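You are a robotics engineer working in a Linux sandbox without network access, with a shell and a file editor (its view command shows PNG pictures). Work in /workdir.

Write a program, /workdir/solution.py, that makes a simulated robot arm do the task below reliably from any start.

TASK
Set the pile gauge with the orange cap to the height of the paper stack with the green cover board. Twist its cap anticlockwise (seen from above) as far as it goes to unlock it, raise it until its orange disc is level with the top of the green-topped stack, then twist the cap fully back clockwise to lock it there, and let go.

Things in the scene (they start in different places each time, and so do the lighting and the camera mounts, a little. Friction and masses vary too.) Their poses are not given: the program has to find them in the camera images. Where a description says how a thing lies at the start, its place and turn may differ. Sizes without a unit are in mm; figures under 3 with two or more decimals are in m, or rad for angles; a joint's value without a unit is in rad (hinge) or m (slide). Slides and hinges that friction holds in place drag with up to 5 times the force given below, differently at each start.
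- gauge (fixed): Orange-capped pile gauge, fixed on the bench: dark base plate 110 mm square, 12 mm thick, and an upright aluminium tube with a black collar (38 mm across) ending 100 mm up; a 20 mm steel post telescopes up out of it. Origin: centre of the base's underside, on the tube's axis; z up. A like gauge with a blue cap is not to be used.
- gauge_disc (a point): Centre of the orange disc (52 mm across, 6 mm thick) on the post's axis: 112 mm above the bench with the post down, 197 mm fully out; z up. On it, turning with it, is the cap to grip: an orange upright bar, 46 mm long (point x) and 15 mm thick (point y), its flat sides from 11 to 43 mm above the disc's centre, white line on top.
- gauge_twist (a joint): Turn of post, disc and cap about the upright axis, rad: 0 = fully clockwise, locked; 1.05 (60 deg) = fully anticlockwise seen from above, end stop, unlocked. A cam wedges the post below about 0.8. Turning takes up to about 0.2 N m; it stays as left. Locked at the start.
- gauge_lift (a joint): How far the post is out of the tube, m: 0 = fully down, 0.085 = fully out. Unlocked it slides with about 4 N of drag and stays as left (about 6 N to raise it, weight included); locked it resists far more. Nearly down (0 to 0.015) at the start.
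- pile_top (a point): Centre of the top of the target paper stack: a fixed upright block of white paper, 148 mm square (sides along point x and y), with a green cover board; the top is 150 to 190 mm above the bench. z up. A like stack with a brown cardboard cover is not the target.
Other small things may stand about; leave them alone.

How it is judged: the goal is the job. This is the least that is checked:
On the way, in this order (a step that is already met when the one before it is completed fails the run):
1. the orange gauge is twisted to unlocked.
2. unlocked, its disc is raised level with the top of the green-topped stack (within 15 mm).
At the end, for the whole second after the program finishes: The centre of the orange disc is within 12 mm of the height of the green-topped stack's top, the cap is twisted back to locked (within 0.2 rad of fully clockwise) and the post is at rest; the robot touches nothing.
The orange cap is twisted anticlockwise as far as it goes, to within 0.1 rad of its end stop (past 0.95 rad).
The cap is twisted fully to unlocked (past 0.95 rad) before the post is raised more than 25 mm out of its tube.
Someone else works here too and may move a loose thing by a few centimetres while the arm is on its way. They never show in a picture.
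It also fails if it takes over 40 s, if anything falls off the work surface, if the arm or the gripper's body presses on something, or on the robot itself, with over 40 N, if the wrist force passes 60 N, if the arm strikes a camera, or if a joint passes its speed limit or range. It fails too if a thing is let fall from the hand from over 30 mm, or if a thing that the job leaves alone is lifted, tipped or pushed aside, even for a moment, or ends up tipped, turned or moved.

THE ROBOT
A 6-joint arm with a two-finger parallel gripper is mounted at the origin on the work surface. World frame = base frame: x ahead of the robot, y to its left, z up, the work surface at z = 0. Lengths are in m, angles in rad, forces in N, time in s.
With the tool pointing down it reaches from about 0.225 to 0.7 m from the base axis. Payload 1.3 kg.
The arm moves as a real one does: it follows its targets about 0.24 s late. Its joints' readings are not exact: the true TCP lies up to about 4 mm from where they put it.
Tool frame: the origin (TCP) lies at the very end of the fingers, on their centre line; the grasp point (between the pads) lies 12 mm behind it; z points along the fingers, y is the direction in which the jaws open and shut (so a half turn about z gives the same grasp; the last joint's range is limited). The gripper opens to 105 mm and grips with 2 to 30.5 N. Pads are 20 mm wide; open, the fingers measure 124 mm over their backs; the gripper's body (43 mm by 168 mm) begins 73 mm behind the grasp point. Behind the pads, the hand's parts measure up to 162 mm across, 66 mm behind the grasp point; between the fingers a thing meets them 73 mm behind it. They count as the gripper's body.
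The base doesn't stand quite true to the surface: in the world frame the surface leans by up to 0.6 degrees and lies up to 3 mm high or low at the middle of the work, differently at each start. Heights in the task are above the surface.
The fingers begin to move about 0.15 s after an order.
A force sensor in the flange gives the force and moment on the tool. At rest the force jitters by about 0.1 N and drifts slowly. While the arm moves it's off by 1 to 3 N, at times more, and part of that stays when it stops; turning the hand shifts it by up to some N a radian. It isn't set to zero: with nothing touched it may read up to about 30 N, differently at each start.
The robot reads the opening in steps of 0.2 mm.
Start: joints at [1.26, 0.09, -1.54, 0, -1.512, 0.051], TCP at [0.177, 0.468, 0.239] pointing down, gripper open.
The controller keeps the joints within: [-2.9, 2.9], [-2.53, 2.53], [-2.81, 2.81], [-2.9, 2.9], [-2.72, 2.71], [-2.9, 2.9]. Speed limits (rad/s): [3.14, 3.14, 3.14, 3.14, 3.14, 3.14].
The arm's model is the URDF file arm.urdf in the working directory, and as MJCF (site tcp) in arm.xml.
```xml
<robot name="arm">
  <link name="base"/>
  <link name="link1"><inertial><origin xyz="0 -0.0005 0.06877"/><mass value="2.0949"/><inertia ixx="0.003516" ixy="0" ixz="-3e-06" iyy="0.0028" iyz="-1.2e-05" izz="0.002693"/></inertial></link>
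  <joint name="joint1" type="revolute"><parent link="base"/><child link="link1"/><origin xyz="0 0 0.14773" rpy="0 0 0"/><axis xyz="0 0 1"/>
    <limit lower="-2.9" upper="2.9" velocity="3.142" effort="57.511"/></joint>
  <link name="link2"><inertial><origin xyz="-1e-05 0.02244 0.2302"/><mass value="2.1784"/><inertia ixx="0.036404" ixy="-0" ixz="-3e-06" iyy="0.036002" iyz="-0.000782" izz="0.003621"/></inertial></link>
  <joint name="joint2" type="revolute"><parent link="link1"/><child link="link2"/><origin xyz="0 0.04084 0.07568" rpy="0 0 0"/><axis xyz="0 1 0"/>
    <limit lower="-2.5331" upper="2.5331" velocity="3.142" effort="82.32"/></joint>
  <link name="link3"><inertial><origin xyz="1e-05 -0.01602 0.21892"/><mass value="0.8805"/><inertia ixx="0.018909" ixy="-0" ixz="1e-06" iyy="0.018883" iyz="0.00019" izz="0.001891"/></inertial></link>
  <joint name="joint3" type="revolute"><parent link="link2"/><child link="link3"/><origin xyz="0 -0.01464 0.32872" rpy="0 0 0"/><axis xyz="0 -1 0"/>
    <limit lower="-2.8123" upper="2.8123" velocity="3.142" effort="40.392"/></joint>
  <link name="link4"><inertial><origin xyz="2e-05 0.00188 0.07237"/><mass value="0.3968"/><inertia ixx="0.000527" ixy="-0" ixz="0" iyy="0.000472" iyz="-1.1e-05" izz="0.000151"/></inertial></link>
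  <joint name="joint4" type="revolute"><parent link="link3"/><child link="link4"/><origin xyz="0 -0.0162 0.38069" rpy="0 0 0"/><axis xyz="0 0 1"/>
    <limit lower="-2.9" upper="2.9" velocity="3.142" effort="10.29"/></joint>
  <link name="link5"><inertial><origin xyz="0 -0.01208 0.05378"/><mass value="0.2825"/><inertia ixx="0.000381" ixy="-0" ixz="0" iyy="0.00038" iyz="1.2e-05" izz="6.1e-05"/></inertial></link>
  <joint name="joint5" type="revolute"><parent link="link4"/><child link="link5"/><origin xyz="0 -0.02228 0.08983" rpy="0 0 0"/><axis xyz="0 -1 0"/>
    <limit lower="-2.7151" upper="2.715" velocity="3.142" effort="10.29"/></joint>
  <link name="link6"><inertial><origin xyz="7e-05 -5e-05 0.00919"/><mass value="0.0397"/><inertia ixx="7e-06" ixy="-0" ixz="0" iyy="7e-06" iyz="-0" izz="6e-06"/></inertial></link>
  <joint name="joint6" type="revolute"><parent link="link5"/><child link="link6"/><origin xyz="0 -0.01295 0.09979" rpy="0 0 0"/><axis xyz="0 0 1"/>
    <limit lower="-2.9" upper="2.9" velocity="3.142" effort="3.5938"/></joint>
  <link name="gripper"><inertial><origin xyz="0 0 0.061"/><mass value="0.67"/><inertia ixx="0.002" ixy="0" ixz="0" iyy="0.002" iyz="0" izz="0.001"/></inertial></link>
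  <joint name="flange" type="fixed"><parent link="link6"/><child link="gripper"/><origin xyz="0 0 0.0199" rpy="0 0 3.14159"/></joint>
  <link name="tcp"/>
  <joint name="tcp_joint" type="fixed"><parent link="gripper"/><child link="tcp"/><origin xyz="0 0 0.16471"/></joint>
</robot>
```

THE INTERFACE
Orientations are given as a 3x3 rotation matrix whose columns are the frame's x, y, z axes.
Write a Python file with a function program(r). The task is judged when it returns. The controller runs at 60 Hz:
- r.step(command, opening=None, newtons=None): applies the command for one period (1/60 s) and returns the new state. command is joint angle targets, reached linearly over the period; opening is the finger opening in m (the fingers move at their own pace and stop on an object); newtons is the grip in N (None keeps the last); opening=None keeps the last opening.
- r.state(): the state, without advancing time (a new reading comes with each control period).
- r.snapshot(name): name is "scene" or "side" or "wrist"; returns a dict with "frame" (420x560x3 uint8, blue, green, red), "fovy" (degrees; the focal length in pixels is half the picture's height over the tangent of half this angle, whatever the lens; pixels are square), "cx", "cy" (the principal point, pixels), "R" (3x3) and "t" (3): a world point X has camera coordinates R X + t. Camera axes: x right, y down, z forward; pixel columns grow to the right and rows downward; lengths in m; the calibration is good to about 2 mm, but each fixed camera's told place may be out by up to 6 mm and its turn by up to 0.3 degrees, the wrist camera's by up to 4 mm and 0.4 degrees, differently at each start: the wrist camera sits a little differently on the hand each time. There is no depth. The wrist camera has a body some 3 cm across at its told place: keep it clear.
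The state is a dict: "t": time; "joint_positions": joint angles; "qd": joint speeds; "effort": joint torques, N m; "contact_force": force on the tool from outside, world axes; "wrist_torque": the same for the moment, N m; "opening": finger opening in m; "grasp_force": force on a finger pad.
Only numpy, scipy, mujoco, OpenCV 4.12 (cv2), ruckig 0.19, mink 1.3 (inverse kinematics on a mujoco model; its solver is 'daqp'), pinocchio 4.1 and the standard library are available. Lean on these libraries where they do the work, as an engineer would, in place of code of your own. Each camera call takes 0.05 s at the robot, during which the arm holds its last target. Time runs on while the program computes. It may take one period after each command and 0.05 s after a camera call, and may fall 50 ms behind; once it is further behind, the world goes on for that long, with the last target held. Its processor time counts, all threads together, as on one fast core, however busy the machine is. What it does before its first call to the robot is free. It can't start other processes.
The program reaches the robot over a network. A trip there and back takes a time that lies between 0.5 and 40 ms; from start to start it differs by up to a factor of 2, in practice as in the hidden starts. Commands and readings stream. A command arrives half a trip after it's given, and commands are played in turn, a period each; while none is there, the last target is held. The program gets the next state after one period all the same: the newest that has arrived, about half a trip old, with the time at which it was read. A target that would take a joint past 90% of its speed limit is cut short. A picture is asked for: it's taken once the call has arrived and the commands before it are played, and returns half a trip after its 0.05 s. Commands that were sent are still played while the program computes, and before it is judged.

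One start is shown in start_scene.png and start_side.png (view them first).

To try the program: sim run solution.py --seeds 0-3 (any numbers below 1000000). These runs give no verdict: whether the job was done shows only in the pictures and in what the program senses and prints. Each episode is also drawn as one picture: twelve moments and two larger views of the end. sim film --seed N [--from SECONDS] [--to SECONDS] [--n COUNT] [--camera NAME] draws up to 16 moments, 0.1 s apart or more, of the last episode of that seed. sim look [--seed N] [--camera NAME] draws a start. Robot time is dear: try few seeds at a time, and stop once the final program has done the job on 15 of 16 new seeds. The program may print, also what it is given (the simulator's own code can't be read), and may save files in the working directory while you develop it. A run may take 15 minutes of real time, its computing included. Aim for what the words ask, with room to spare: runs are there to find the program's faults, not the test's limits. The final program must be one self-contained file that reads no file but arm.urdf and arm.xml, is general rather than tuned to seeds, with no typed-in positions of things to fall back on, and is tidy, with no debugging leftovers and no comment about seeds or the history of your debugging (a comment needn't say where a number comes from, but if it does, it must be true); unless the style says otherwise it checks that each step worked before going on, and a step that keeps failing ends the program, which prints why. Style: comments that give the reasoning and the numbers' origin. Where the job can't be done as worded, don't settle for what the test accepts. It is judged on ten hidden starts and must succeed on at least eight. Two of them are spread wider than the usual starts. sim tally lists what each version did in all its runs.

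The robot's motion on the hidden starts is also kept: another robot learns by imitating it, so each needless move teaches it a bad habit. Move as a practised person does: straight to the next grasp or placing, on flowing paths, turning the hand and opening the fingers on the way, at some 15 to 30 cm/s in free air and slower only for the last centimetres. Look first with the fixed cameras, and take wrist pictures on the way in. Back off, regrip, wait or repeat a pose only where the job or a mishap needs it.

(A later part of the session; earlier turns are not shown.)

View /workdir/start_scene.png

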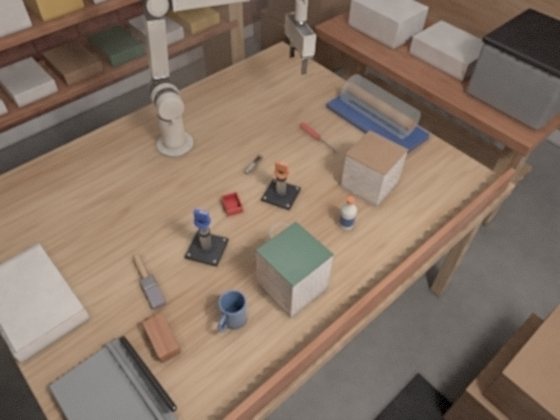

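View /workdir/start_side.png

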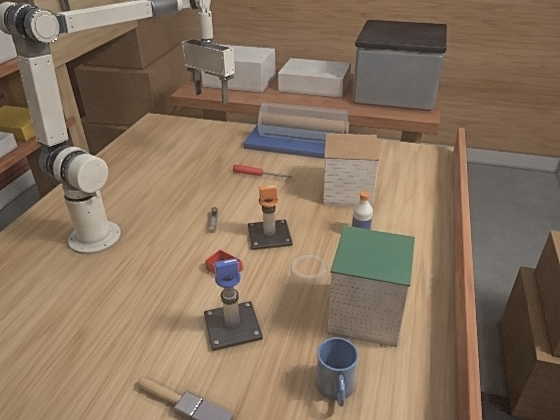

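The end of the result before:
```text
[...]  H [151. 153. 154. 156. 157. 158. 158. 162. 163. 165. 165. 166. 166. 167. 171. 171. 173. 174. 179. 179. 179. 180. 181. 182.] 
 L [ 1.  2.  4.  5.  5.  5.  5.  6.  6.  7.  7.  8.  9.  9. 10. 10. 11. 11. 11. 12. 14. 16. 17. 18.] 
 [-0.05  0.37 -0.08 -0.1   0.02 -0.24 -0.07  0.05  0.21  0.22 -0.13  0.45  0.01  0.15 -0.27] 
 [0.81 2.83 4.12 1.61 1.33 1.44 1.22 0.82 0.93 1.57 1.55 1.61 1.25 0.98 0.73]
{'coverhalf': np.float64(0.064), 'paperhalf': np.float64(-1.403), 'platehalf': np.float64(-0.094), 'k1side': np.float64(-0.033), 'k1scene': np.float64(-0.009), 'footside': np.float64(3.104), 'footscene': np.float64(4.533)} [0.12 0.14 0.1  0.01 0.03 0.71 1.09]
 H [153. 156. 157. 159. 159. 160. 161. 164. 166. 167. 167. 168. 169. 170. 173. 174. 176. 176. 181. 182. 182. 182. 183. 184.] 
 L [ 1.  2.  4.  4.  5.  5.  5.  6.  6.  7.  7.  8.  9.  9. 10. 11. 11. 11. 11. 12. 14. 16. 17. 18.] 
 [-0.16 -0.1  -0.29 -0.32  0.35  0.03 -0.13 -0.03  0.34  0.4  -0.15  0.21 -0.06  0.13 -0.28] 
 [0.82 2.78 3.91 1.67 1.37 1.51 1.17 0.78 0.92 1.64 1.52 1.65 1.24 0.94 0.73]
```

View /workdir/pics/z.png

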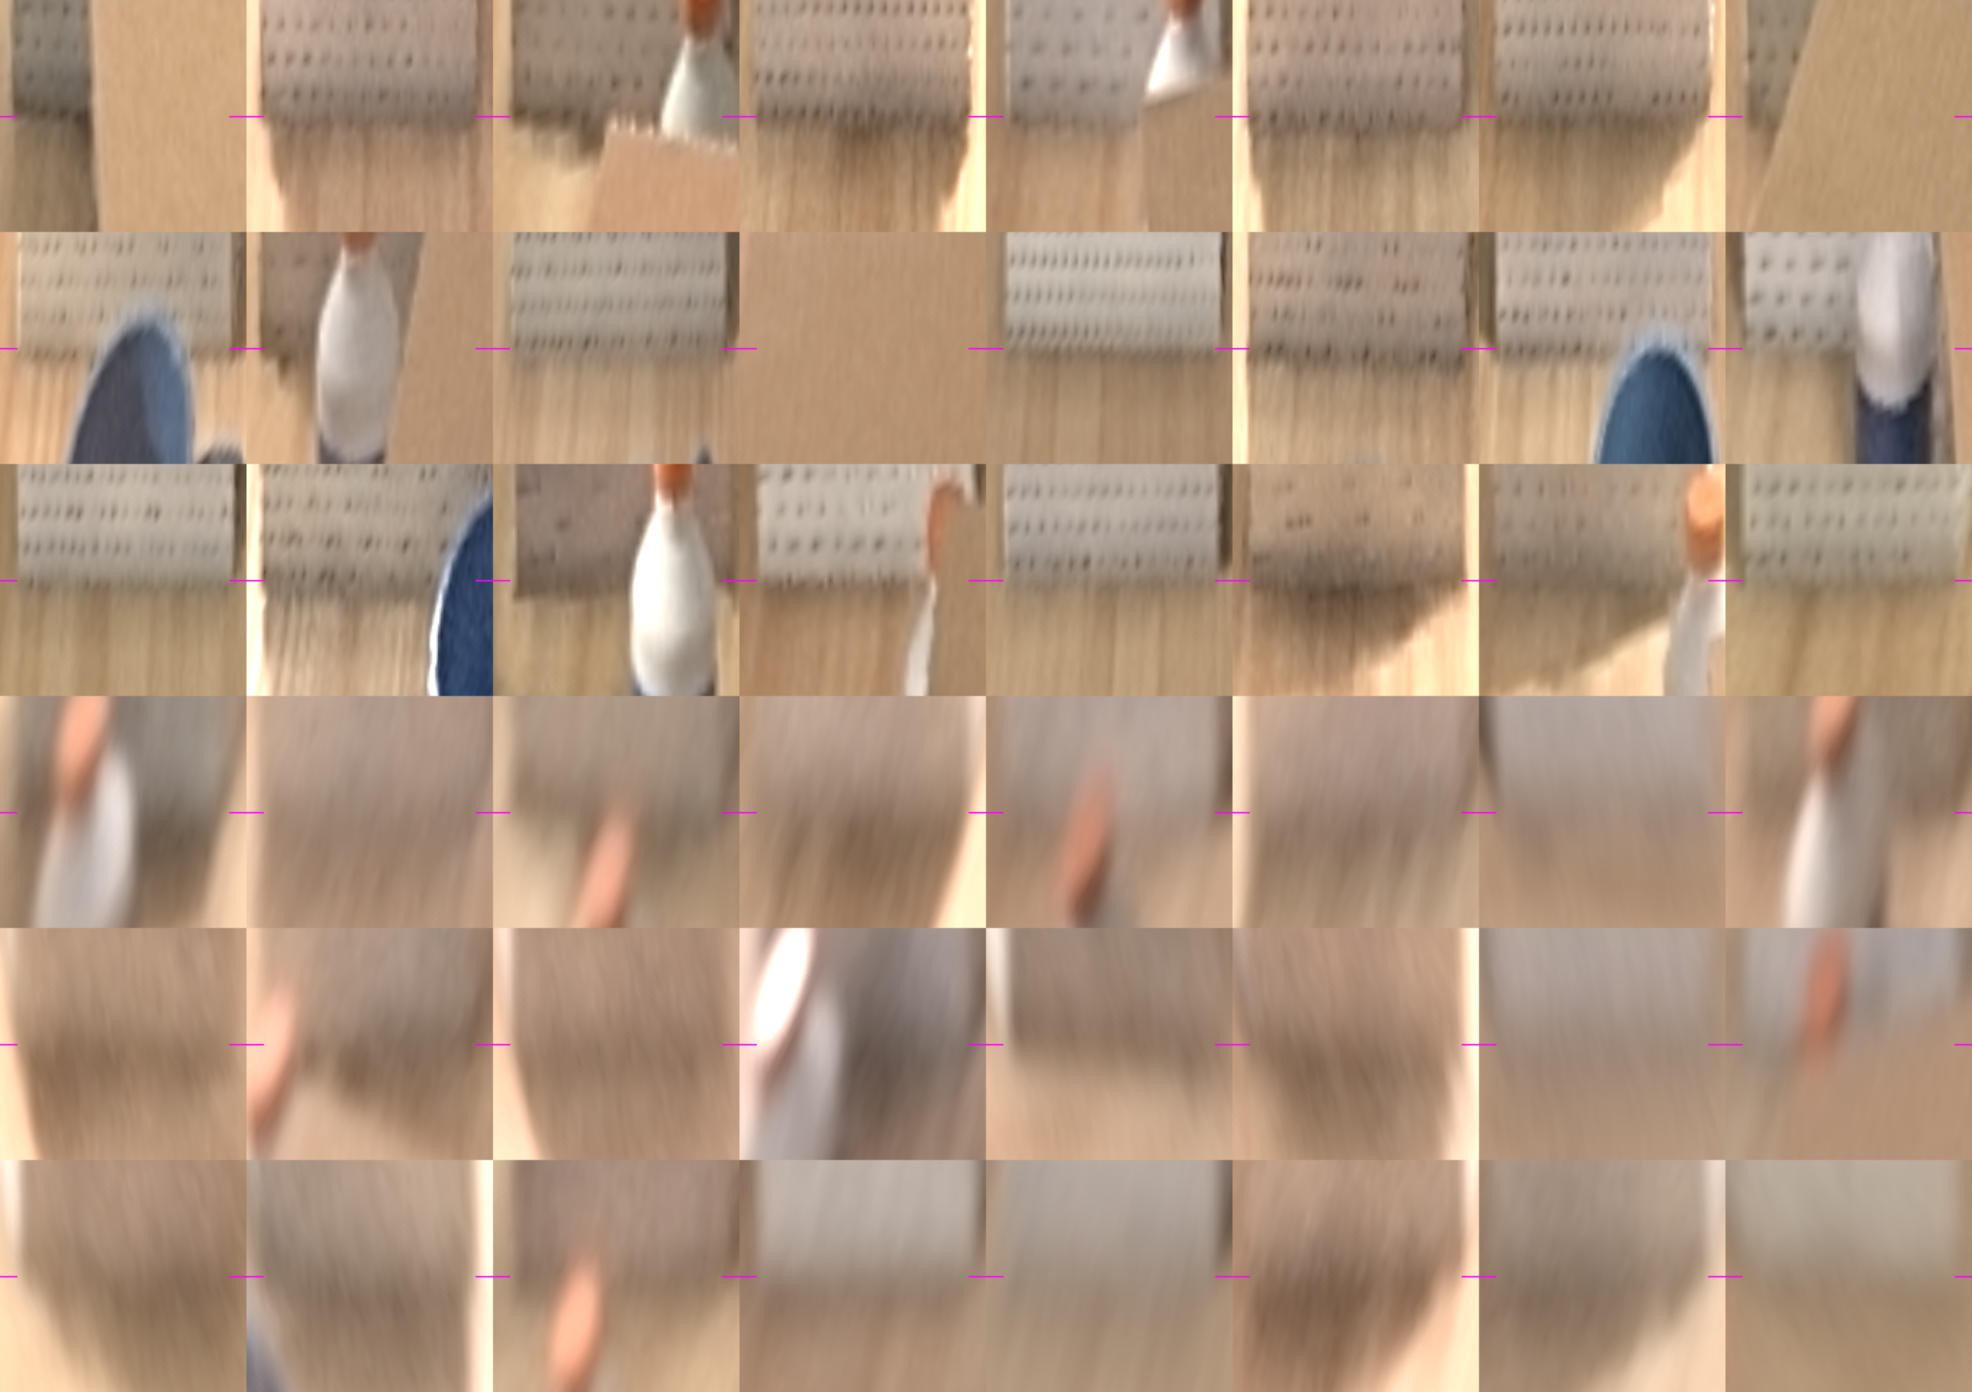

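```bash
cd /workdir; cat > solution.py <<'E'
"""Set the orange pile gauge to the height of the green-topped paper stack.

The two fixed cameras find the gauge and the stack.  A model of both is fitted to the edges in
their pictures while the arm is on its way, and to wrist pictures as it comes down.  The cap is
then gripped once: twisted to its stop, raised, twisted back to its other stop and let go.
"""
from collections import deque

import cv2
import mink
import mujoco
import numpy as np
from ruckig import InputParameter, OutputParameter, Result, Ruckig, Synchronization

cv2.setNumThreads(1)  # all threads are charged to the program, so more of them gain nothing

# ---- Sizes from the task description (m, rad).  Heights on the cap count from the disc's centre.
PLATE_HALF, PLATE_TOP, COLLAR_RADIUS = 0.055, 0.012, 0.019
DISC_RADIUS, DISC_HALF, DISC_DOWN = 0.026, 0.003, 0.112
BAR_HALF_X, BAR_HALF_Y, BAR_BOTTOM, BAR_TOP = 0.023, 0.0075, 0.011, 0.043
START_LIFT, STACK_HEIGHT = 0.0075, 0.17  # middles of the ranges 0-15 mm and 150-190 mm
STACK_LOWEST, STACK_HIGHEST = 0.15, 0.19
TWIST = 1.05

# ---- Sizes as the cameras see them, measured in recorded pictures.
COVER_HALF, COVER_THICK = 0.0765, 0.002  # the board overhangs the 148 mm paper a little
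PAPER_HALF, PAPER_FOOT = 0.073, 0.003    # the paper's colour edge lies just inside its true edge
LINE_HALF_X, LINE_HALF_Y = 0.02, 0.0017  # the white line on the cap

# ---- Motion.
DT = 1 / 60
TRAVEL_Z = 0.27        # 30 mm over the tallest thing on the way, a gauge fully out (197 + 43 mm)
ABOVE_CAP = BAR_TOP + 0.025
GRIP_Z = 0.021         # fingertips clear the round hub under the bar; 22 mm of pad is on the flats
OPEN = 0.055           # 20 mm to spare on either side of the bar
GRIP_FORCE = 30.5      # the most there is: the drag may be 5 x 4 N and 5 x 0.2 N m
ATTEMPTS = 3           # each takes about 7 s of the 40 s


class Failure(Exception):
    """A step did not work; the text says why."""


def turn(yaw):
    c, s = np.cos(yaw), np.sin(yaw)
    return np.array([[c, -s, 0], [s, c, 0], [0, 0, 1.0]])


def nearest(angle, to, period):
    """The equivalent of an angle, give or take whole periods, that is nearest to another."""
    return to + (angle - to + period / 2) % period - period / 2


def ramp(x, low, high):
    return np.clip((x - low) / (high - low), 0, 1)


# ================================================================================== seeing

def box(half_x, half_y, bottom, top):
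    return np.array([[sx * half_x, sy * half_y, z] for z in (bottom, top) for sx in (-1, 1) for sy in (-1, 1)])


def ring(radius, z, count):
    a = np.arange(count) * 2 * np.pi / count
    return np.stack([radius * np.cos(a), radius * np.sin(a), np.full(count, z)], -1)


# Convex solids, as their corner points.
PLATE = box(PLATE_HALF, PLATE_HALF, 0, PLATE_TOP)
COVER = box(COVER_HALF, COVER_HALF, -COVER_THICK, 0)
BAR = box(BAR_HALF_X, BAR_HALF_Y, BAR_BOTTOM, BAR_TOP)
LINE = box(LINE_HALF_X, LINE_HALF_Y, BAR_TOP, BAR_TOP)
DISC = np.vstack([ring(DISC_RADIUS, -DISC_HALF, 28), ring(DISC_RADIUS, DISC_HALF, 28)])


class View:
    """One calibrated picture."""

    def __init__(self, r, name):
        shot = r.snapshot(name)
        self.name = name
        self.image = shot["frame"].astype(np.float32)
        height, width = self.image.shape[:2]
        self.usable = np.array([width, height], float)  # edges beyond this column or row are ignored
        self.focal = height / 2 / np.tan(np.radians(shot["fovy"]) / 2)
        self.centre = np.array([shot["cx"], shot["cy"]])
        self.R, self.t = np.array(shot["R"]), np.array(shot["t"])
        # The bench fills most of the picture, so its colour is the median.  Judging colours
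        # against it takes out the tint of the light.
        blue, green, red = (self.image[height // 4::6, ::6].reshape(-1, 3) + 1).T
        self.wood_red, self.wood_green = float(np.median(red / green)), float(np.median(green / blue))

    def to_camera(self, points, error):
        """error: the shift and turn (3 + 3) by which the camera's told pose is out."""
        return (points @ self.R.T + self.t) @ cv2.Rodrigues(error[3:])[0].T + error[:3]

    def project(self, points, error=np.zeros(6)):
        c = self.to_camera(points, error)
        return self.focal * c[..., :2] / c[..., 2:] + self.centre

    def sample(self, pixels):
        """Blue, green and red at a 2-D array of pixel positions; black outside the picture."""
        return cv2.split(cv2.remap(self.image, pixels.astype(np.float32), None, cv2.INTER_LINEAR))

    def likeness(self, colour, pixels):
        """0..1: how much the pixels look like the colour.  Ratios of channels ignore shadows;
        the bounds are read off recorded pictures, glare included."""
        blue, green, red = self.sample(pixels)
        a = np.log((red + 4) / (green + 4) / self.wood_red)
        b = np.log((green + 4) / (blue + 4) / self.wood_green)
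        if colour == "orange":    # redder than wood, but with less blue in it than red things have
            like = ramp(a, 0.04, 0.16) * ramp(b, -0.08, -0.02)
        elif colour == "green":   # far less red than wood, and not blue
            like = ramp(-a, 0.1, 0.2) * ramp(b - a, -0.03, 0.06)
        else:                     # grey, whether dark or gleaming, and not blue
            like = ramp(-a - b, 0.08, 0.2) * ramp(a + b, -0.75, -0.6)
        return like * (red > 0)

    def contrast(self, colour, pixels):
        """A signal, in about grey levels, that is higher on the colour than around it."""
        blue, green, red = self.sample(pixels)
        if colour == "paper":  # it darkens towards the bench, which would shift any edge but a ratio's
            return 100 * np.log((blue + 2) / (red + 2))
        # Blur mixes light, not grey levels: with the gamma left in, dark things come out too small.
        blue, green, red = (50 * (channel / 110) ** 2.2 for channel in (blue, green, red))
        orange = red - self.wood_red ** 2.2 * green
        return {"orange": orange, "white": -orange, "green": green - red, "grey": blue - red}[colour]


def locate(views):
    """Rough places (x, y) of the orange gauge and the green stack, from the side and scene views.

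    Each place on the bench is scored by the colours seen at the right heights above it.  Asking
    for a grey plate under the orange keeps bottle tops and red things from passing for the cap.
    """
    cell = 0.006
    x, y = np.meshgrid(np.arange(0.15, 1.0, cell), np.arange(-0.6, 0.65, cell))

    def share(colour, z, size):
        points = np.dstack([x, y, np.full_like(x, z)])
        n = int(size / cell) | 1
        return [cv2.blur(view.likeness(colour, view.project(points)), (n, n)) for view in views]

    def peak(score, least, what):
        i = score.argmax()
        if score.flat[i] < least:
            raise Failure(f"the fixed cameras don't show the {what}")
        return np.array([x.flat[i], y.flat[i]])

    # The added constants let one picture carry the score where glare spoils the other.
    side_cap, scene_cap = share("orange", DISC_DOWN + START_LIFT + 0.015, 0.04)
    plate = sum(share("grey", PLATE_TOP, 0.09)) / 2
    gauge = peak((side_cap + 0.05) * (scene_cap + 0.2) * plate, 0.1, "orange gauge")
    stack = peak(sum(share("green", STACK_HEIGHT, 0.14)) / 2, 0.3, "green-topped stack")
    return gauge, stack


def best_yaw(views, colour, solids, place, period):
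    """The yaw, in steps of 7.5 degrees, at which the solids' silhouette best covers the colour."""
    slack = 5  # pixels by which the rough place may be out
    yaws = np.arange(0, period, np.radians(7.5))
    score = np.zeros(len(yaws))
    for view in views:
        middle = view.project(place)
        shapes = [view.project(np.array([solid @ turn(yaw).T for yaw in yaws]) + place) - middle for solid in solids]
        half = int(max(np.abs(shape).max() for shape in shapes)) + 1
        span = np.arange(-half - slack, half + slack + 1)
        like = view.likeness(colour, middle + np.dstack(np.meshgrid(span, span))) - 0.5
        for i in range(len(yaws)):
            mask = np.zeros((2 * half + 1, 2 * half + 1), np.uint8)
            for shape in shapes:  # corners in sixteenths of a pixel
                cv2.fillConvexPoly(mask, cv2.convexHull(((shape[i] + half) * 16).astype(np.int32)), 1, shift=4)
            score[i] += cv2.matchTemplate(like, mask.astype(np.float32), cv2.TM_CCORR).max()
    return yaws[score.argmax()]


# The unknowns of the fit.  The bench's lean and the cameras' errors are among them, so that they
# don't leak into LIFT and HEIGHT, which both count from the bench's surface.
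GAUGE_XY, PLATE_YAW, CAP_YAW, LIFT = slice(0, 2), 2, 3, 4
STACK_XY, STACK_YAW, HEIGHT = slice(5, 7), 7, 8
BENCH = slice(9, 12)
CAMERA = {"side": slice(12, 18), "scene": slice(18, 24), "wrist": slice(24, 30)}
# How far each may lie from its first guess (one standard deviation); for the bench and the
# cameras this is about half of the bounds in the task description.
SPREAD = np.r_[0.02, 0.02, 0.3, 0.3, 0.01, 0.03, 0.03, 0.3, 0.03, 0.002, 0.005, 0.005,
               [0.003] * 3, [0.0025] * 3, [0.003] * 3, [0.0025] * 3, [0.003] * 3, [0.004] * 3]
BENCH_MIDDLE = np.array([0.5, 0, 0])  # the point about which the bench's lean is reckoned


class Scene:
    """The gauge and the stack, fitted to the edges found in all pictures together.

    tick is called between short pieces of work, to keep the arm moving meanwhile.
    """

    def __init__(self, views, tick):
        self.tick = tick
        self.edges = {}
        gauge, stack = locate(views)
        x = self.x = np.zeros(len(SPREAD))
        x[GAUGE_XY], x[STACK_XY], x[LIFT], x[HEIGHT] = gauge, stack, START_LIFT, STACK_HEIGHT
        x[CAP_YAW] = best_yaw(views, "orange", [BAR, DISC], np.r_[gauge, DISC_DOWN + START_LIFT], np.pi)
        self.guess, self.spread = x.copy(), SPREAD.copy()

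    def survey(self, views):
        """Fit everything to the fixed cameras' pictures and check the stack's height."""
        x = self.x
        self.tick()
        x[PLATE_YAW] = best_yaw(views, "grey", [PLATE], np.r_[x[GAUGE_XY], 0], np.pi / 2)
        self.tick()
        x[STACK_YAW] = best_yaw(views, "green", [COVER], np.r_[x[STACK_XY], x[HEIGHT]], np.pi / 2)
        self.guess = x.copy()
        self.fit(views, (8, 5, 3, 2.5))
        if self.support(views, "cover") < 0.4 or not STACK_LOWEST - 0.01 < self.x[HEIGHT] < STACK_HIGHEST + 0.01:
            raise Failure(f"the green stack's height can't be measured (got {self.x[HEIGHT] * 1000:.0f} mm)")

    def look(self, view):
        """Add a wrist picture; True if the cap's outline is where the fit then puts it."""
        before = self.x
        self.fit([view], (14, 7, 3))
        if self.support([view], "cap") > 0.4:
            return True
        del self.edges[view]
        self.x = before
        return False

    def cap_moved(self, yaw, lift):
        """Earlier pictures no longer hold for the cap: keep what they said of everything else."""
        self.edges = {}
        self.x[CAP_YAW], self.x[LIFT] = yaw, lift
        self.guess, self.spread = self.x.copy(), SPREAD / 100
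        self.spread[[CAP_YAW, LIFT]] = SPREAD[[CAP_YAW, LIFT]]
        self.spread[CAMERA["wrist"]] = SPREAD[CAMERA["wrist"]] / 2  # the arm's errors change with pose and load

    def cap(self):
        """The disc's centre and the bar's yaw.  The wrist camera's error is left in: it includes
        that of the joints' readings, so this is where those readings have to take the hand."""
        centre = self.place("cap", np.zeros(3), self.x)
        for view in self.edges:
            if view.name == "wrist":
                seen = view.R.T @ (view.to_camera(centre, self.x[CAMERA["wrist"]]) - view.t)
                along = view.R.T @ cv2.Rodrigues(self.x[CAMERA["wrist"]][3:])[0] @ view.R @ turn(self.x[CAP_YAW])[:, 0]
                return seen, np.arctan2(along[1], along[0])
        return centre, self.x[CAP_YAW]

    def place(self, part, points, x):
        """World positions of points given in a part's own frame."""
        xy, yaw, z = {"plate": (x[GAUGE_XY], x[PLATE_YAW], 0),
                      "cap": (x[GAUGE_XY], x[CAP_YAW], DISC_DOWN + x[LIFT]),
                      "paper": (x[STACK_XY], x[STACK_YAW], 0),
                      "cover": (x[STACK_XY], x[STACK_YAW], x[HEIGHT])}[part]
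        offset, slope_x, slope_y = x[BENCH]
        lean = np.array([[1, 0, -slope_x], [0, 1, -slope_y], [slope_x, slope_y, 1]])
        return (points @ turn(yaw).T + ((*xy, z) - BENCH_MIDDLE)) @ lean.T + (BENCH_MIDDLE + (0, 0, offset))

    def pixels(self, view, part, points, x):
        return view.project(self.place(part, points, x), x[CAMERA[view.name]])

    def outline(self, view, part, solid):
        """A solid's silhouette, cut into pieces about 8 pixels long: their ends, in the part's frame."""
        corners = self.pixels(view, part, solid, self.x)
        hull = cv2.convexHull(corners.astype(np.float32), returnPoints=False).ravel()
        pieces = []
        for i, j in zip(hull, np.roll(hull, -1)):
            count = max(1, int(np.hypot(*(corners[j] - corners[i])) / 8))
            cuts = solid[i] + np.linspace(0.08, 0.92, count + 1)[:, None] * (solid[j] - solid[i])  # corners are blurred
            pieces += zip(cuts[:-1], cuts[1:])
        return np.array(pieces)

    def find_edges(self, view, reach, part, solid, colour, hider):
        """Look across each piece of an outline, up to reach pixels each way, for the colour's edge.

        hider is a (part, solid) in front of which or against which the outline can't be seen.
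        Returns the points on the part, the pixels found, the normals over the expected noise,
        and the number of pieces searched.
        """
        pieces = self.outline(view, part, solid)
        ends = self.pixels(view, part, pieces, self.x)
        middle, along = ends.mean(1), ends[:, 1] - ends[:, 0]
        length = np.linalg.norm(along, axis=1) + 1e-6
        normal = along[:, ::-1] * (1, -1) / length[:, None]
        visible = ((middle > reach + 4) & (middle < view.usable - reach - 4)).all(1)
        if hider:
            hull = cv2.convexHull(self.pixels(view, *hider, self.x).astype(np.float32))
            visible &= [cv2.pointPolygonTest(hull, tuple(point), True) < -2 for point in middle]

        # The profile across each piece, in half pixels; the edge is its steepest fall over 2 pixels.
        across = np.arange(-reach - 1.5, reach + 1.6, 0.5)
        grid = (middle[:, None, None] + across[:, None, None] * normal[:, None, None]
                + np.linspace(-0.45, 0.45, 7)[:, None] * along[:, None, None])
        profile = view.contrast(colour, grid.reshape(len(middle), -1, 2)).reshape(grid.shape[:3]).mean(2)
        fall = profile[:, :-4] - profile[:, 4:]
        k = np.clip(fall.argmax(1), 1, fall.shape[1] - 2)
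        before, at, after = (fall[np.arange(len(k)), k + d] for d in (-1, 0, 1))
        found = visible & (at > 2.5) & (at >= before) & (at >= after)
        shift = across[k + 2] + 0.25 * (after - before) / np.maximum(2 * at - before - after, 1e-6)  # parabola's top

        # Pixels of noise: more in the blurred scene camera, on faint edges and on short pieces.
        noise = ((0.6 if view.name == "scene" else 0.4) + 3 / np.maximum(at, 1)) * np.sqrt(np.maximum(6 / length, 1))
        return (pieces.mean(1)[found], (middle + shift[:, None] * normal)[found],
                (normal / noise[:, None])[found], visible.sum())

    def measure(self, view, reach):
        disc = DISC_DOWN + self.x[LIFT]
        column = np.vstack([ring(COLLAR_RADIUS, PLATE_TOP, 8), ring(DISC_RADIUS, disc, 12),
                            ring(DISC_RADIUS, disc + BAR_TOP, 12)])
        wanted = [("plate", PLATE, "grey", ("plate", column)),
                  ("cap", BAR, "orange", ("cap", DISC)),
                  ("cap", DISC, "orange", ("cap", BAR))]
        if view.name == "wrist":
            wanted += [("cap", LINE, "white", None)]
        else:
            paper = box(PAPER_HALF, PAPER_HALF, PAPER_FOOT, self.x[HEIGHT] - 0.01)
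            wanted += [("cover", COVER, "green", None), ("paper", paper, "paper", ("cover", COVER))]
        self.edges[view] = [(outline[0], *self.find_edges(view, reach, *outline)) for outline in wanted]

    def misfit(self, view, x, only=None):
        """Distances from the edges found to the model's, in units of their noise."""
        return np.concatenate([((self.pixels(view, part, points, x) - seen) * normal).sum(1)
                               for part, points, seen, normal, _ in self.edges[view] if only in (None, part)])

    def support(self, views, only):
        """The share of a part's visible outline on which an edge was found close to the model's."""
        close = sum((np.abs(self.misfit(view, self.x, only)) < 3).sum() for view in views)
        searched = sum(count for view in views for part, *_, count in self.edges[view] if part == only)
        return close / max(searched, 1)

    def adjust(self):
        """One Gauss-Newton step with Cauchy weights, which drop edges of things in the way.
        It is written out so that the arm can be served between pictures."""
        misfits, slopes = [], []
        for view in self.edges:
            self.tick()
            misfit = self.misfit(view, self.x)
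            slope = np.zeros((len(misfit), len(self.x)))
            for i in np.r_[:BENCH.stop, CAMERA[view.name]]:
                nudged = self.x.copy()
                nudged[i] += self.spread[i] / 100
                slope[:, i] = (self.misfit(view, nudged) - misfit) * 100
            misfits.append(misfit)
            slopes.append(slope)
        misfit, slope = np.concatenate(misfits), np.vstack(slopes)
        prior, step = (self.x - self.guess) / self.spread, np.zeros(len(self.x))
        for scale in (8, 4, 2, 1.5, 1.5, 1.5):  # tolerant at first, so that a far-off model is pulled in
            weighted = slope.T / (1 + ((misfit + slope @ step) / scale) ** 2)
            step = -np.linalg.solve(weighted @ slope + np.eye(len(step)), weighted @ misfit + prior)
        self.x = self.x + step * self.spread

    def fit(self, views, reaches):
        for reach in reaches:
            for view in views:
                self.tick()
                self.measure(view, reach)
            self.adjust()


# ================================================================================== moving

class Hand:
    """Moves the downward-pointing hand, whose pose is (x, y, z, yaw), on jerk-limited paths.
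    The goal may be changed at any time without stopping."""

    # How the arm follows its targets, fitted to recorded moves: a delay and two first-order lags.
    DELAY, LAG = 0.115, 0.078

    def __init__(self, r):
        self.model = mujoco.MjModel.from_xml_path("arm.xml")
        self.commanded, self.measured = mink.Configuration(self.model), mujoco.MjData(self.model)
        self.task = mink.FrameTask("tcp", "site", position_cost=1.0, orientation_cost=0.3)
        self.limits = [mink.ConfigurationLimit(self.model)]
        self.ruckig, self.plan, self.next = Ruckig(4, DT), InputParameter(4), OutputParameter(4)
        self.plan.max_acceleration, self.plan.max_jerk = [0.6, 0.6, 0.5, 5.0], [4.0, 4.0, 4.0, 40.0]
        # x, y and yaw arrive together; the height runs on its own, which rounds the corners.
        self.plan.per_dof_synchronization = [Synchronization.Phase, Synchronization.Phase,
                                             Synchronization.No, Synchronization.Phase]
        self.r, self.opening = r, None
        self.read(r.state(), 0)
        self.commanded.update(np.array(self.state["joint_positions"]))
        self.plan.current_position = self.pose.tolist()
        self.aim(self.pose)
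        self.sent_z = deque([self.pose[2]], maxlen=round(self.DELAY / DT) + 1)
        self.lagged_z = self.free_z = self.pose[2]  # free_z: the height it would have with no load

    def read(self, state, yaw_near):
        self.state = state
        self.measured.qpos[:] = state["joint_positions"]
        mujoco.mj_kinematics(self.model, self.measured)
        axes = self.measured.site_xmat[0].reshape(3, 3)
        self.pose = np.r_[self.measured.site_xpos[0], nearest(np.arctan2(axes[1, 0], axes[0, 0]), yaw_near, 2 * np.pi)]
        self.force, self.torque = np.array(state["contact_force"]), state["wrist_torque"][2]

    @property
    def target(self):
        return np.array(self.plan.current_position)

    def aim(self, goal, vertical=0.15, turning=1.3):
        """0.26 m/s on each level axis makes about 0.3 m/s along the path."""
        self.plan.target_position, self.plan.max_velocity = list(goal), [0.26, 0.26, vertical, turning]
        self.arrived = False

    def step(self):
        self.arrived = self.ruckig.update(self.plan, self.next) == Result.Finished
        self.next.pass_to_input(self.plan)
        target = self.target
        down = mink.SO3.from_matrix(turn(target[3]) * (1, -1, -1))
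        self.task.set_target(mink.SE3.from_rotation_and_translation(down, target[:3]))
        velocity = mink.solve_ik(self.commanded, [self.task], DT, "daqp", damping=1e-6, limits=self.limits)
        self.commanded.integrate_inplace(velocity, DT)
        self.read(self.r.step(self.commanded.q, self.opening, GRIP_FORCE), self.pose[3])
        self.sent_z.append(target[2])
        share = 1 - np.exp(-DT / self.LAG)
        self.lagged_z += share * (self.sent_z[0] - self.lagged_z)
        self.free_z += share * (self.lagged_z - self.free_z)

    def steps(self, seconds):
        """Step for at most this long, for use in a for loop."""
        for _ in range(round(seconds / DT)):
            self.step()
            yield

    def until(self, done, seconds, why):
        if not done() and not any(done() for _ in self.steps(seconds)):
            raise Failure(why)

    def sag_direction(self):
        """How the TCP gives way, per unit of height, under an upright load: the joints act as
        springs, taken to be as stiff as their torque limits in arm.urdf are large."""
        jacobian = self.commanded.get_frame_jacobian("tcp", "site")[:3]
        jacobian = turn(self.target[3]) * (1, -1, -1) @ jacobian
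        give = jacobian / (57.5, 82.3, 40.4, 10.3, 10.3, 3.6) @ jacobian[2]
        return give / give[2]


# ================================================================================== the job

def grasp_pose(scene, near, height):
    """The hand's pose at a height over the disc, its jaws across the bar, its yaw nearest to near."""
    centre, yaw = scene.cap()
    return np.r_[centre + (0, 0, height), nearest(yaw, near, np.pi)]


def approach(r, hand, scene, views):
    """Fly to above the cap, measuring on the way.  Returns with the hand still coming down."""
    # Of the two equal grasps, take the one that keeps the last joint near zero in mid twist.
    x, y = scene.x[GAUGE_XY]
    goal = grasp_pose(scene, np.arctan2(y, x) - TWIST / 2, ABOVE_CAP)
    hand.opening = OPEN
    hand.aim([*goal[:2], TRAVEL_Z, goal[3]])
    scene.survey(views)

    def within(distance):
        return lambda: np.linalg.norm(hand.target[:2] - goal[:2]) < distance

    # From 10 cm out nothing tall is underneath: the plates are 11 cm wide.
    goal = grasp_pose(scene, goal[3], ABOVE_CAP)
    hand.aim([*goal[:2], TRAVEL_Z, goal[3]])
    hand.until(within(0.10), 6, "the hand doesn't get to the gauge")
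    hand.aim(goal)
    hand.until(within(0.02), 2, "the hand doesn't get to the gauge")
    look_at_cap(r, hand, scene)
    return grasp_pose(scene, goal[3], GRIP_Z)


def look_at_cap(r, hand, scene, gripped=False):
    for _ in range(ATTEMPTS):
        view = View(r, "wrist")
        if gripped:  # the fingers hide everything below their tips in the picture
            view.usable[1] = view.project(hand.pose[:3] + turn(hand.pose[3]) @ (0.01, 0, 0))[1]
        if scene.look(view):
            return
    raise Failure("the wrist camera doesn't show the cap where it should be")


def grip(hand, goal):
    """Come down astride the bar, slowly for the last 3 cm, and shut the jaws on it."""
    hand.aim(goal)
    unloaded, slowed = hand.force[2], False
    for _ in hand.steps(3):
        if not slowed and hand.target[2] < goal[2] + 0.03:
            hand.aim(goal, vertical=0.07)
            slowed = True
        if hand.force[2] - unloaded > 10:  # the sensor is out by up to some 3 N in motion
            raise Failure("the fingers landed on the cap")
        # The jaws need 0.35 s to reach the bar, by when the last 4 mm are done.
        if np.linalg.norm(hand.pose[:3] - goal[:3]) < 0.004:
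            break
    else:
        raise Failure("the hand doesn't get down to the cap")
    hand.opening = 0
    hand.until(lambda: hand.state["grasp_force"] > GRIP_FORCE / 2 and hand.state["opening"] < 2 * BAR_HALF_Y + 0.004,
               1, "the jaws don't shut on the bar's flat sides")
    if hand.state["opening"] < 2 * BAR_HALF_Y - 0.004:
        raise Failure("the jaws shut on nothing")


def twist(hand, end, way):
    """Turn the cap (way: +1 anticlockwise) to its stop, expected at the hand yaw end, and feel for it.

    The turn is about where the hand really is: the fixed gauge has pulled it onto its axis, and
    any other target would only strain the arm.
    """
    place = hand.pose[:3].copy()
    past = 0.05  # enough to load the stop, with the cap's yaw known to about 0.02 rad
    hand.aim([*place, end + way * past])
    start = running = -way * hand.torque
    width, waited = hand.state["opening"], 0
    for _ in hand.steps(5):
        left, torque = way * (end - hand.pose[3]), -way * hand.torque
        if left > 0.08:
            # Friction differs at each start, so the stop is judged against the running torque.
            running, width = running + 0.3 * (torque - running), hand.state["opening"]
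            if torque - start > 2.2:  # from holding the opposite stop to the worst drag is under 2 N m
                raise Failure("the cap jams before its stop")
        elif left < 0.03 and (torque - running > 0.25 or hand.state["opening"] - width > 0.002):
            # The torque has jumped, or the bar is prising the jaws apart.  Press no harder.
            hand.aim([*place, hand.pose[3]])
            return
        waited += DT * hand.arrived
        if waited > 0.35:  # the arm has caught up and there is no stop yet: feel on
            hand.aim([*place, end + way * 0.35], turning=0.25)
            waited = -np.inf
    raise Failure("the cap's end stop can't be felt")


def raise_by(hand, rise):
    """Move the gripped post up by rise, as the joints' readings have it.

    The arm sags by some 10 mm under the post's drag.  The sag shows as the gap between where the
    unloaded hand would be and where it is, and is added to the target as it builds up.
    """
    goal = np.r_[hand.pose[:3] + (0, 0, rise), hand.plan.target_position[3]]
    direction, unloaded = np.r_[hand.sag_direction(), 0], hand.force
    for _ in hand.steps(4):
        hand.aim(goal + (hand.free_z - hand.pose[2]) * direction, vertical=0.08)
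        if np.linalg.norm(hand.force - unloaded) > 42:  # the worst drag is 22 N, the wrist's limit 60 N
            raise Failure("the post is stuck")
        if np.sign(rise) * (goal[2] - hand.pose[2]) < 0.001:
            hand.aim([*hand.pose[:3], goal[3]])  # take the strain off; the post stays as left
            return
    raise Failure("the post doesn't come to its height")


def height_error(scene):
    """How far the disc is below the top of the stack."""
    return scene.x[HEIGHT] - DISC_DOWN - scene.x[LIFT]


def set_gauge(r, hand, scene, goal, locked):
    """Grip, unlock, raise and lock.  locked is the hand's yaw with the cap fully clockwise."""
    grip(hand, goal)
    twist(hand, locked + TWIST, +1)
    for _ in range(ATTEMPTS):
        rise = height_error(scene)
        raise_by(hand, rise)
        # The joints can't tell if the bar slipped in the fingers; the wrist camera can.
        scene.cap_moved(hand.pose[3], scene.x[LIFT] + rise)
        look_at_cap(r, hand, scene, gripped=True)
        if abs(height_error(scene)) < 0.004:
            break
    else:
        raise Failure("the cap keeps slipping in the fingers")
    twist(hand, locked, -1)


def let_go(r, hand, scene, grip_z, lift):
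    """Open, rise clear of the cap, and measure it on the way up."""
    here = hand.pose.copy()
    hand.aim(here)
    hand.opening = OPEN
    hand.until(lambda: hand.state["opening"] > 2 * BAR_HALF_Y + 0.008, 1, "the jaws don't open")
    clear = here + (0, 0, ABOVE_CAP - GRIP_Z + 0.01, 0)
    hand.aim(clear)
    hand.until(lambda: hand.pose[2] > clear[2] - 0.01, 2, "the hand doesn't rise")
    scene.cap_moved(here[3], lift + here[2] - grip_z)
    look_at_cap(r, hand, scene)


def do_job(r):
    hand = Hand(r)
    views = [View(r, "side"), View(r, "scene")]
    scene = Scene(views, hand.step)
    goal = approach(r, hand, scene, views)
    locked = goal[3]
    for _ in range(ATTEMPTS):
        lift, problem = scene.x[LIFT], None
        try:
            set_gauge(r, hand, scene, goal, locked)
        except Failure as failure:
            problem = failure
        let_go(r, hand, scene, goal[2], lift)
        goal = grasp_pose(scene, locked + TWIST / 2, GRIP_Z)
        error, twisted = height_error(scene), goal[3] - locked
        # Half of the 12 mm and 0.2 rad allowed; the rest is for errors of measurement.
        if not problem and abs(error) < 0.006 and abs(twisted) < 0.1:
            print(f"Done: the stack is {scene.x[HEIGHT] * 1000:.0f} mm high, the disc {-error * 1000:+.1f} mm "
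                  f"from it, the cap {twisted:+.2f} rad from locked.")
            return
        problem = problem or Failure(f"the disc is {-error * 1000:+.0f} mm off, the cap {twisted:+.2f} rad from locked")
        print(f"Attempt failed: {problem}.")
    raise problem


def program(r):
    try:
        do_job(r)
    except Failure as failure:
        print(f"Giving up: {failure}.")
E
cat > dev_tail.py <<'E'

import pickle,time as _t
_prog=program;LOG=[];SHOTS=[];G={}
_step=Hand.step
def step(h):
    _step(h);G['h']=h;s=h.state
    LOG.append(np.r_[s['t'],h.target,h.pose,s['contact_force'],s['wrist_torque'],s['opening'],s['grasp_force'],h.free_z-h.pose[2],0])
Hand.step=step
_look=Scene.look
def look(S,v):
    G['S']=S;g=S.x.copy();t=G['h'].state['t'];ok=_look(S,v);x=S.x
    print('look t=%.2f-%.2f'%(t,G['h'].state['t']),ok,'sup %.2f %.2f'%((S.support([v],'cap'),S.support([v],'plate')) if ok else (0,0)),'L %.1f->%.1f H %.1f->%.1f dyaw %.3f'%(g[4]*1e3,x[4]*1e3,g[8]*1e3,x[8]*1e3,x[3]-g[3]),'cap-plate %.3f'%nearest(x[3]-x[2],0,np.pi/2),(x[24:]*1e3).round(1));return ok
Scene.look=look
_tw=twist
def twist(h,end,way):
    p=h.pose.copy();o=h.state['opening'];t=h.state['t'];_tw(h,end,way)
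    L=np.array([l for l in LOG if l[0]>t]);print('twist %+d t=%.2f-%.2f past %.3f open %.1f %.1f mid Tz %.2f'%(way,t,h.state['t'],way*(h.pose[3]-end),o*1e3,h.state['opening']*1e3,np.median(L[:,14])-G['tz']))
_gr=grip
def grip(h,goal):
    G['tz']=h.torque;_gr(h,goal);print('grip t=%.2f pull'%h.state['t'],((h.pose-goal)*1e3).round(1),'at',goal.round(3))
class Rec:
    def __init__(s,r): s.r=r;s.step=r.step;s.state=r.state
    def snapshot(s,n):
        d=s.r.snapshot(n);SHOTS.append((n,d,s.r.state()));return d
def touch(h,p):
    def go(g,**k):
        h.aim(g,**k)
        while not h.arrived:h.step()
    go([*h.target[:2],.265,h.target[3]]);h.opening=0.
    go([*p[:2],.265,h.target[3]]);go([*p[:2],p[2]+.016,h.target[3]])
    for _ in h.steps(.5):pass
    f=np.mean([h.force[2] for _ in h.steps(.2)]);h.aim([*p[:2],p[2]-.025,h.target[3]],vertical=.012)
    for _ in h.steps(4):
        if h.force[2]-f>4:break
    z=h.pose[2];go([*p[:2],p[2]+.02,h.target[3]]);return z
def program(r):
    _prog(Rec(r));n=len(LOG);print('end t=%.2f'%LOG[-1][0])
    pickle.dump((SHOTS,np.array(LOG)),open('data/e_%d.pkl'%_t.time_ns(),'wb'))
    if PROBE:
        h,S=G['h'],G['S'];x=S.x
        c=S.cap()[0]+(0,0,BAR_TOP);zc=touch(h,c)
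        p=S.place('cover',np.zeros(3),x);p[:2]*=1-.055/np.linalg.norm(p[:2]);zs=touch(h,p)
        lean=x[10:12]@(p-c)[:2]
        print('PROBE disc-stack %.1f mm (lean-corrected %.1f) believed %.1f; cap touch-seen %.1f stack touch-seen %.1f'%((zc-BAR_TOP-zs)*1e3,(zc-BAR_TOP-zs+lean)*1e3,-height_error(S)*1e3,(zc-c[2])*1e3,(zs-p[2])*1e3))
E
cat > mk.sh <<'E'
(cat solution.py; echo "PROBE=$1"; cat dev_tail.py) > dev.py
E
sh mk.sh 1; sim run dev.py --seeds 0-2; python plot.py 2
```

View /workdir/pics/z.png

```text
seed 0: ran (37.03 s, 0.07 s of it while the program computed)
  peaks (forces smoothed over 0.04 s; joint_speed as a share of its limit): {'wrist_N': 16.84, 'joint_speed': 0.41}
  printed:
    look t=2.86-3.13 True sup 0.55 0.98 L 12.7->3.3 H 155.7->153.7 dyaw -0.087 cap-plate -0.029 [  0.9   3.4 -13.2   4.1  -3.9  -0.2]
    grip t=4.37 pull [-0.1 -0.6  0.3  1.2] at [ 0.49  -0.103  0.155 -0.34 ]
    twist +1 t=4.37-5.90 past 0.029 open 14.9 14.9 mid Tz -0.22
    look t=6.95-7.13 True sup 0.46 0.97 L 41.7->46.6 H 153.7->153.7 dyaw -0.012 cap-plate -0.531 [  3.5   3.3 -11.9   3.8  -0.1   0.7]
    look t=8.43-8.62 True sup 0.54 0.97 L 41.7->44.5 H 153.7->153.7 dyaw 0.487 cap-plate -0.035 [  3.1   3.2 -11.4   4.    1.1   0.7]
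    twist -1 t=8.62-9.98 past -0.015 open 14.9 14.9 mid Tz 0.18
    look t=11.08-11.27 True sup 0.52 0.91 L 36.0->32.9 H 153.7->153.7 dyaw 0.012 cap-plate -0.000 [  1.9   2.6 -15.    6.5  -3.5   1.1]
    Attempt failed: the disc is -9 mm off, the cap +0.02 rad from locked.
    grip t=12.67 pull [0.4 0.8 0.3 0.1] at [ 0.491 -0.105  0.186 -0.315]
    twist +1 t=12.67-14.18 past 0.034 open 14.9 14.9 mid Tz -0.27
    look t=15.35-15.53 True sup 0.54 0.97 L 41.7->49.1 H 153.7->153.7 dyaw 0.055 cap-plate -0.462 [  3.1   3.8 -11.8   5.5   1.1   1.1]
    look t=16.43-16.61 False sup 0.00 0.00 L 41.7->41.7 H 153.7->153.7 dyaw 0.000 cap-plate -0.517 [  3.1   3.8 -11.8   5.5   1.1   1.1]
    look t=16.61-16.78 False sup 0.00 0.00 L 41.7->41.7 H 153.7->153.7 dyaw 0.000 cap-plate -0.517 [  3.1   3.8 -11.8   5.5   1.1   1.1]
    look t=16.78-16.96 False sup 0.00 0.00 L 41.7->41.7 H 153.7->153.7 dyaw 0.000 cap-plate -0.517 [  3.1   3.8 -11.8   5.5   1.1   1.1]
    look t=18.04-18.23 True sup 0.58 0.98 L 32.9->29.7 H 153.7->153.7 dyaw 0.005 cap-plate -0.514 [  1.4   5.1 -13.3   8.1   5.    2. ]
    Attempt failed: the wrist camera doesn't show the cap where it should be.
    grip t=19.64 pull [-1.3  1.6 -0.2 -0.6] at [ 0.49  -0.104  0.182  0.748]
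    twist +1 t=19.64-20.38 past 0.044 open 14.9 14.9 mid Tz -0.41
    look t=21.21-21.39 True sup 0.57 0.97 L 41.7->48.5 H 153.7->153.7 dyaw 0.570 cap-plate 0.069 [  1.8   5.3 -11.5   9.9   5.    1.9]
    look t=22.51-22.69 False sup 0.00 0.00 L 41.7->41.7 H 153.7->153.7 dyaw 0.000 cap-plate -0.506 [  1.8   5.3 -11.5   9.9   5.    1.9]
    look t=22.69-22.88 False sup 0.00 0.00 L 41.7->41.7 H 153.7->153.7 dyaw 0.000 cap-plate -0.506 [  1.8   5.3 -11.5   9.9   5.    1.9]
    look t=22.88-23.05 False sup 0.00 0.00 L 41.7->41.7 H 153.7->153.7 dyaw 0.000 cap-plate -0.506 [  1.8   5.3 -11.5   9.9   5.    1.9]
    look t=24.13-24.31 True sup 0.63 0.98 L 33.0->31.6 H 153.7->153.7 dyaw -0.011 cap-plate -0.519 [  1.4   7.6 -12.8  14.5   5.1   1.8]
    Attempt failed: the wrist camera doesn't show the cap where it should be.
    Giving up: the wrist camera doesn't show the cap where it should be.
    end t=24.31
    PROBE disc-stack 3.3 mm (lean-corrected 4.1) believed -10.1; cap touch-seen -2.5 stack touch-seen -3.7
seed 1: ran (23.44 s, 0.07 s of it while the program computed)
  peaks (forces smoothed over 0.04 s; joint_speed as a share of its limit): {'wrist_N': 21.19, 'joint_speed': 0.41}
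  printed:
    look t=3.07-3.35 True sup 0.77 1.00 L 2.6->2.8 H 171.1->168.4 dyaw 0.282 cap-plate 0.025 [ 0.9  2.9 -2.7 11.8 -7.  -3.3]
    grip t=4.60 pull [ 1.1 -1.6  0.4 -2. ] at [ 0.438 -0.154  0.138  0.57 ]
    twist +1 t=4.60-6.00 past 0.006 open 15.1 15.1 mid Tz -0.21
    look t=7.32-7.50 False sup 0.00 0.00 L 56.4->56.4 H 168.4->168.4 dyaw 0.000 cap-plate -0.487 [ 0.9  2.9 -2.7 11.8 -7.  -3.3]
    look t=7.50-7.68 True sup 1.00 0.91 L 56.4->55.0 H 168.4->168.4 dyaw -0.089 cap-plate -0.575 [ 0.7  6.1 -4.7  9.3  3.5  0.5]
    twist -1 t=7.68-9.33 past 0.038 open 15.4 14.9 mid Tz 0.31
    look t=10.42-10.60 True sup 0.81 0.98 L 58.4->60.6 H 168.4->168.4 dyaw 0.019 cap-plate 0.012 [-1.1  2.9 -1.6 14.2 -0.2  0.8]
    Done: the stack is 168 mm high, the disc +4.3 mm from it, the cap -0.02 rad from locked.
    end t=10.60
    PROBE disc-stack 2.7 mm (lean-corrected 5.1) believed 4.3; cap touch-seen 1.4 stack touch-seen 1.6
seed 2: ran (23.31 s, 0.06 s of it while the program computed)
  peaks (forces smoothed over 0.04 s; joint_speed as a share of its limit): {'wrist_N': 17.13, 'joint_speed': 0.42}
  printed:
    look t=2.18-2.47 True sup 0.84 1.00 L 9.2->5.6 H 159.0->157.0 dyaw -0.032 cap-plate -0.006 [ 3.3  1.1  0.5  5.8 -8.9 -2.9]
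    grip t=3.75 pull [1.1 1.8 0.4 0.5] at [ 0.475  0.059  0.139 -0.5  ]
    twist +1 t=3.75-5.20 past 0.015 open 14.9 14.9 mid Tz -0.28
    look t=6.40-6.58 True sup 0.60 0.89 L 45.0->50.5 H 157.0->157.0 dyaw 0.671 cap-plate 0.164 [ 3.6  1.1 -2.2  4.7  0.3 -1.2]
    look t=8.15-8.33 True sup 0.57 0.89 L 45.0->46.6 H 157.0->157.0 dyaw 0.046 cap-plate -0.466 [ 2.6  1.6 -1.8  6.3  3.   0. ]
    twist -1 t=8.33-9.75 past 0.002 open 14.9 14.9 mid Tz 0.24
    look t=10.85-11.03 True sup 0.77 0.96 L 40.9->45.0 H 157.0->157.0 dyaw 0.011 cap-plate 0.001 [-0.6  3.6  1.7 13.8 -2.8 -1.2]
    Done: the stack is 157 mm high, the disc -0.0 mm from it, the cap +0.01 rad from locked.
    end t=11.03
    PROBE disc-stack -1.3 mm (lean-corrected 1.5) believed -0.0; cap touch-seen 1.7 stack touch-seen -2.1
seed 0 drawn, picture: /workdir/pics/film_29_0.png
seed 1 drawn, picture: /workdir/pics/film_29_1.png
seed 2 drawn, picture: /workdir/pics/film_29_2.png
3 run
```

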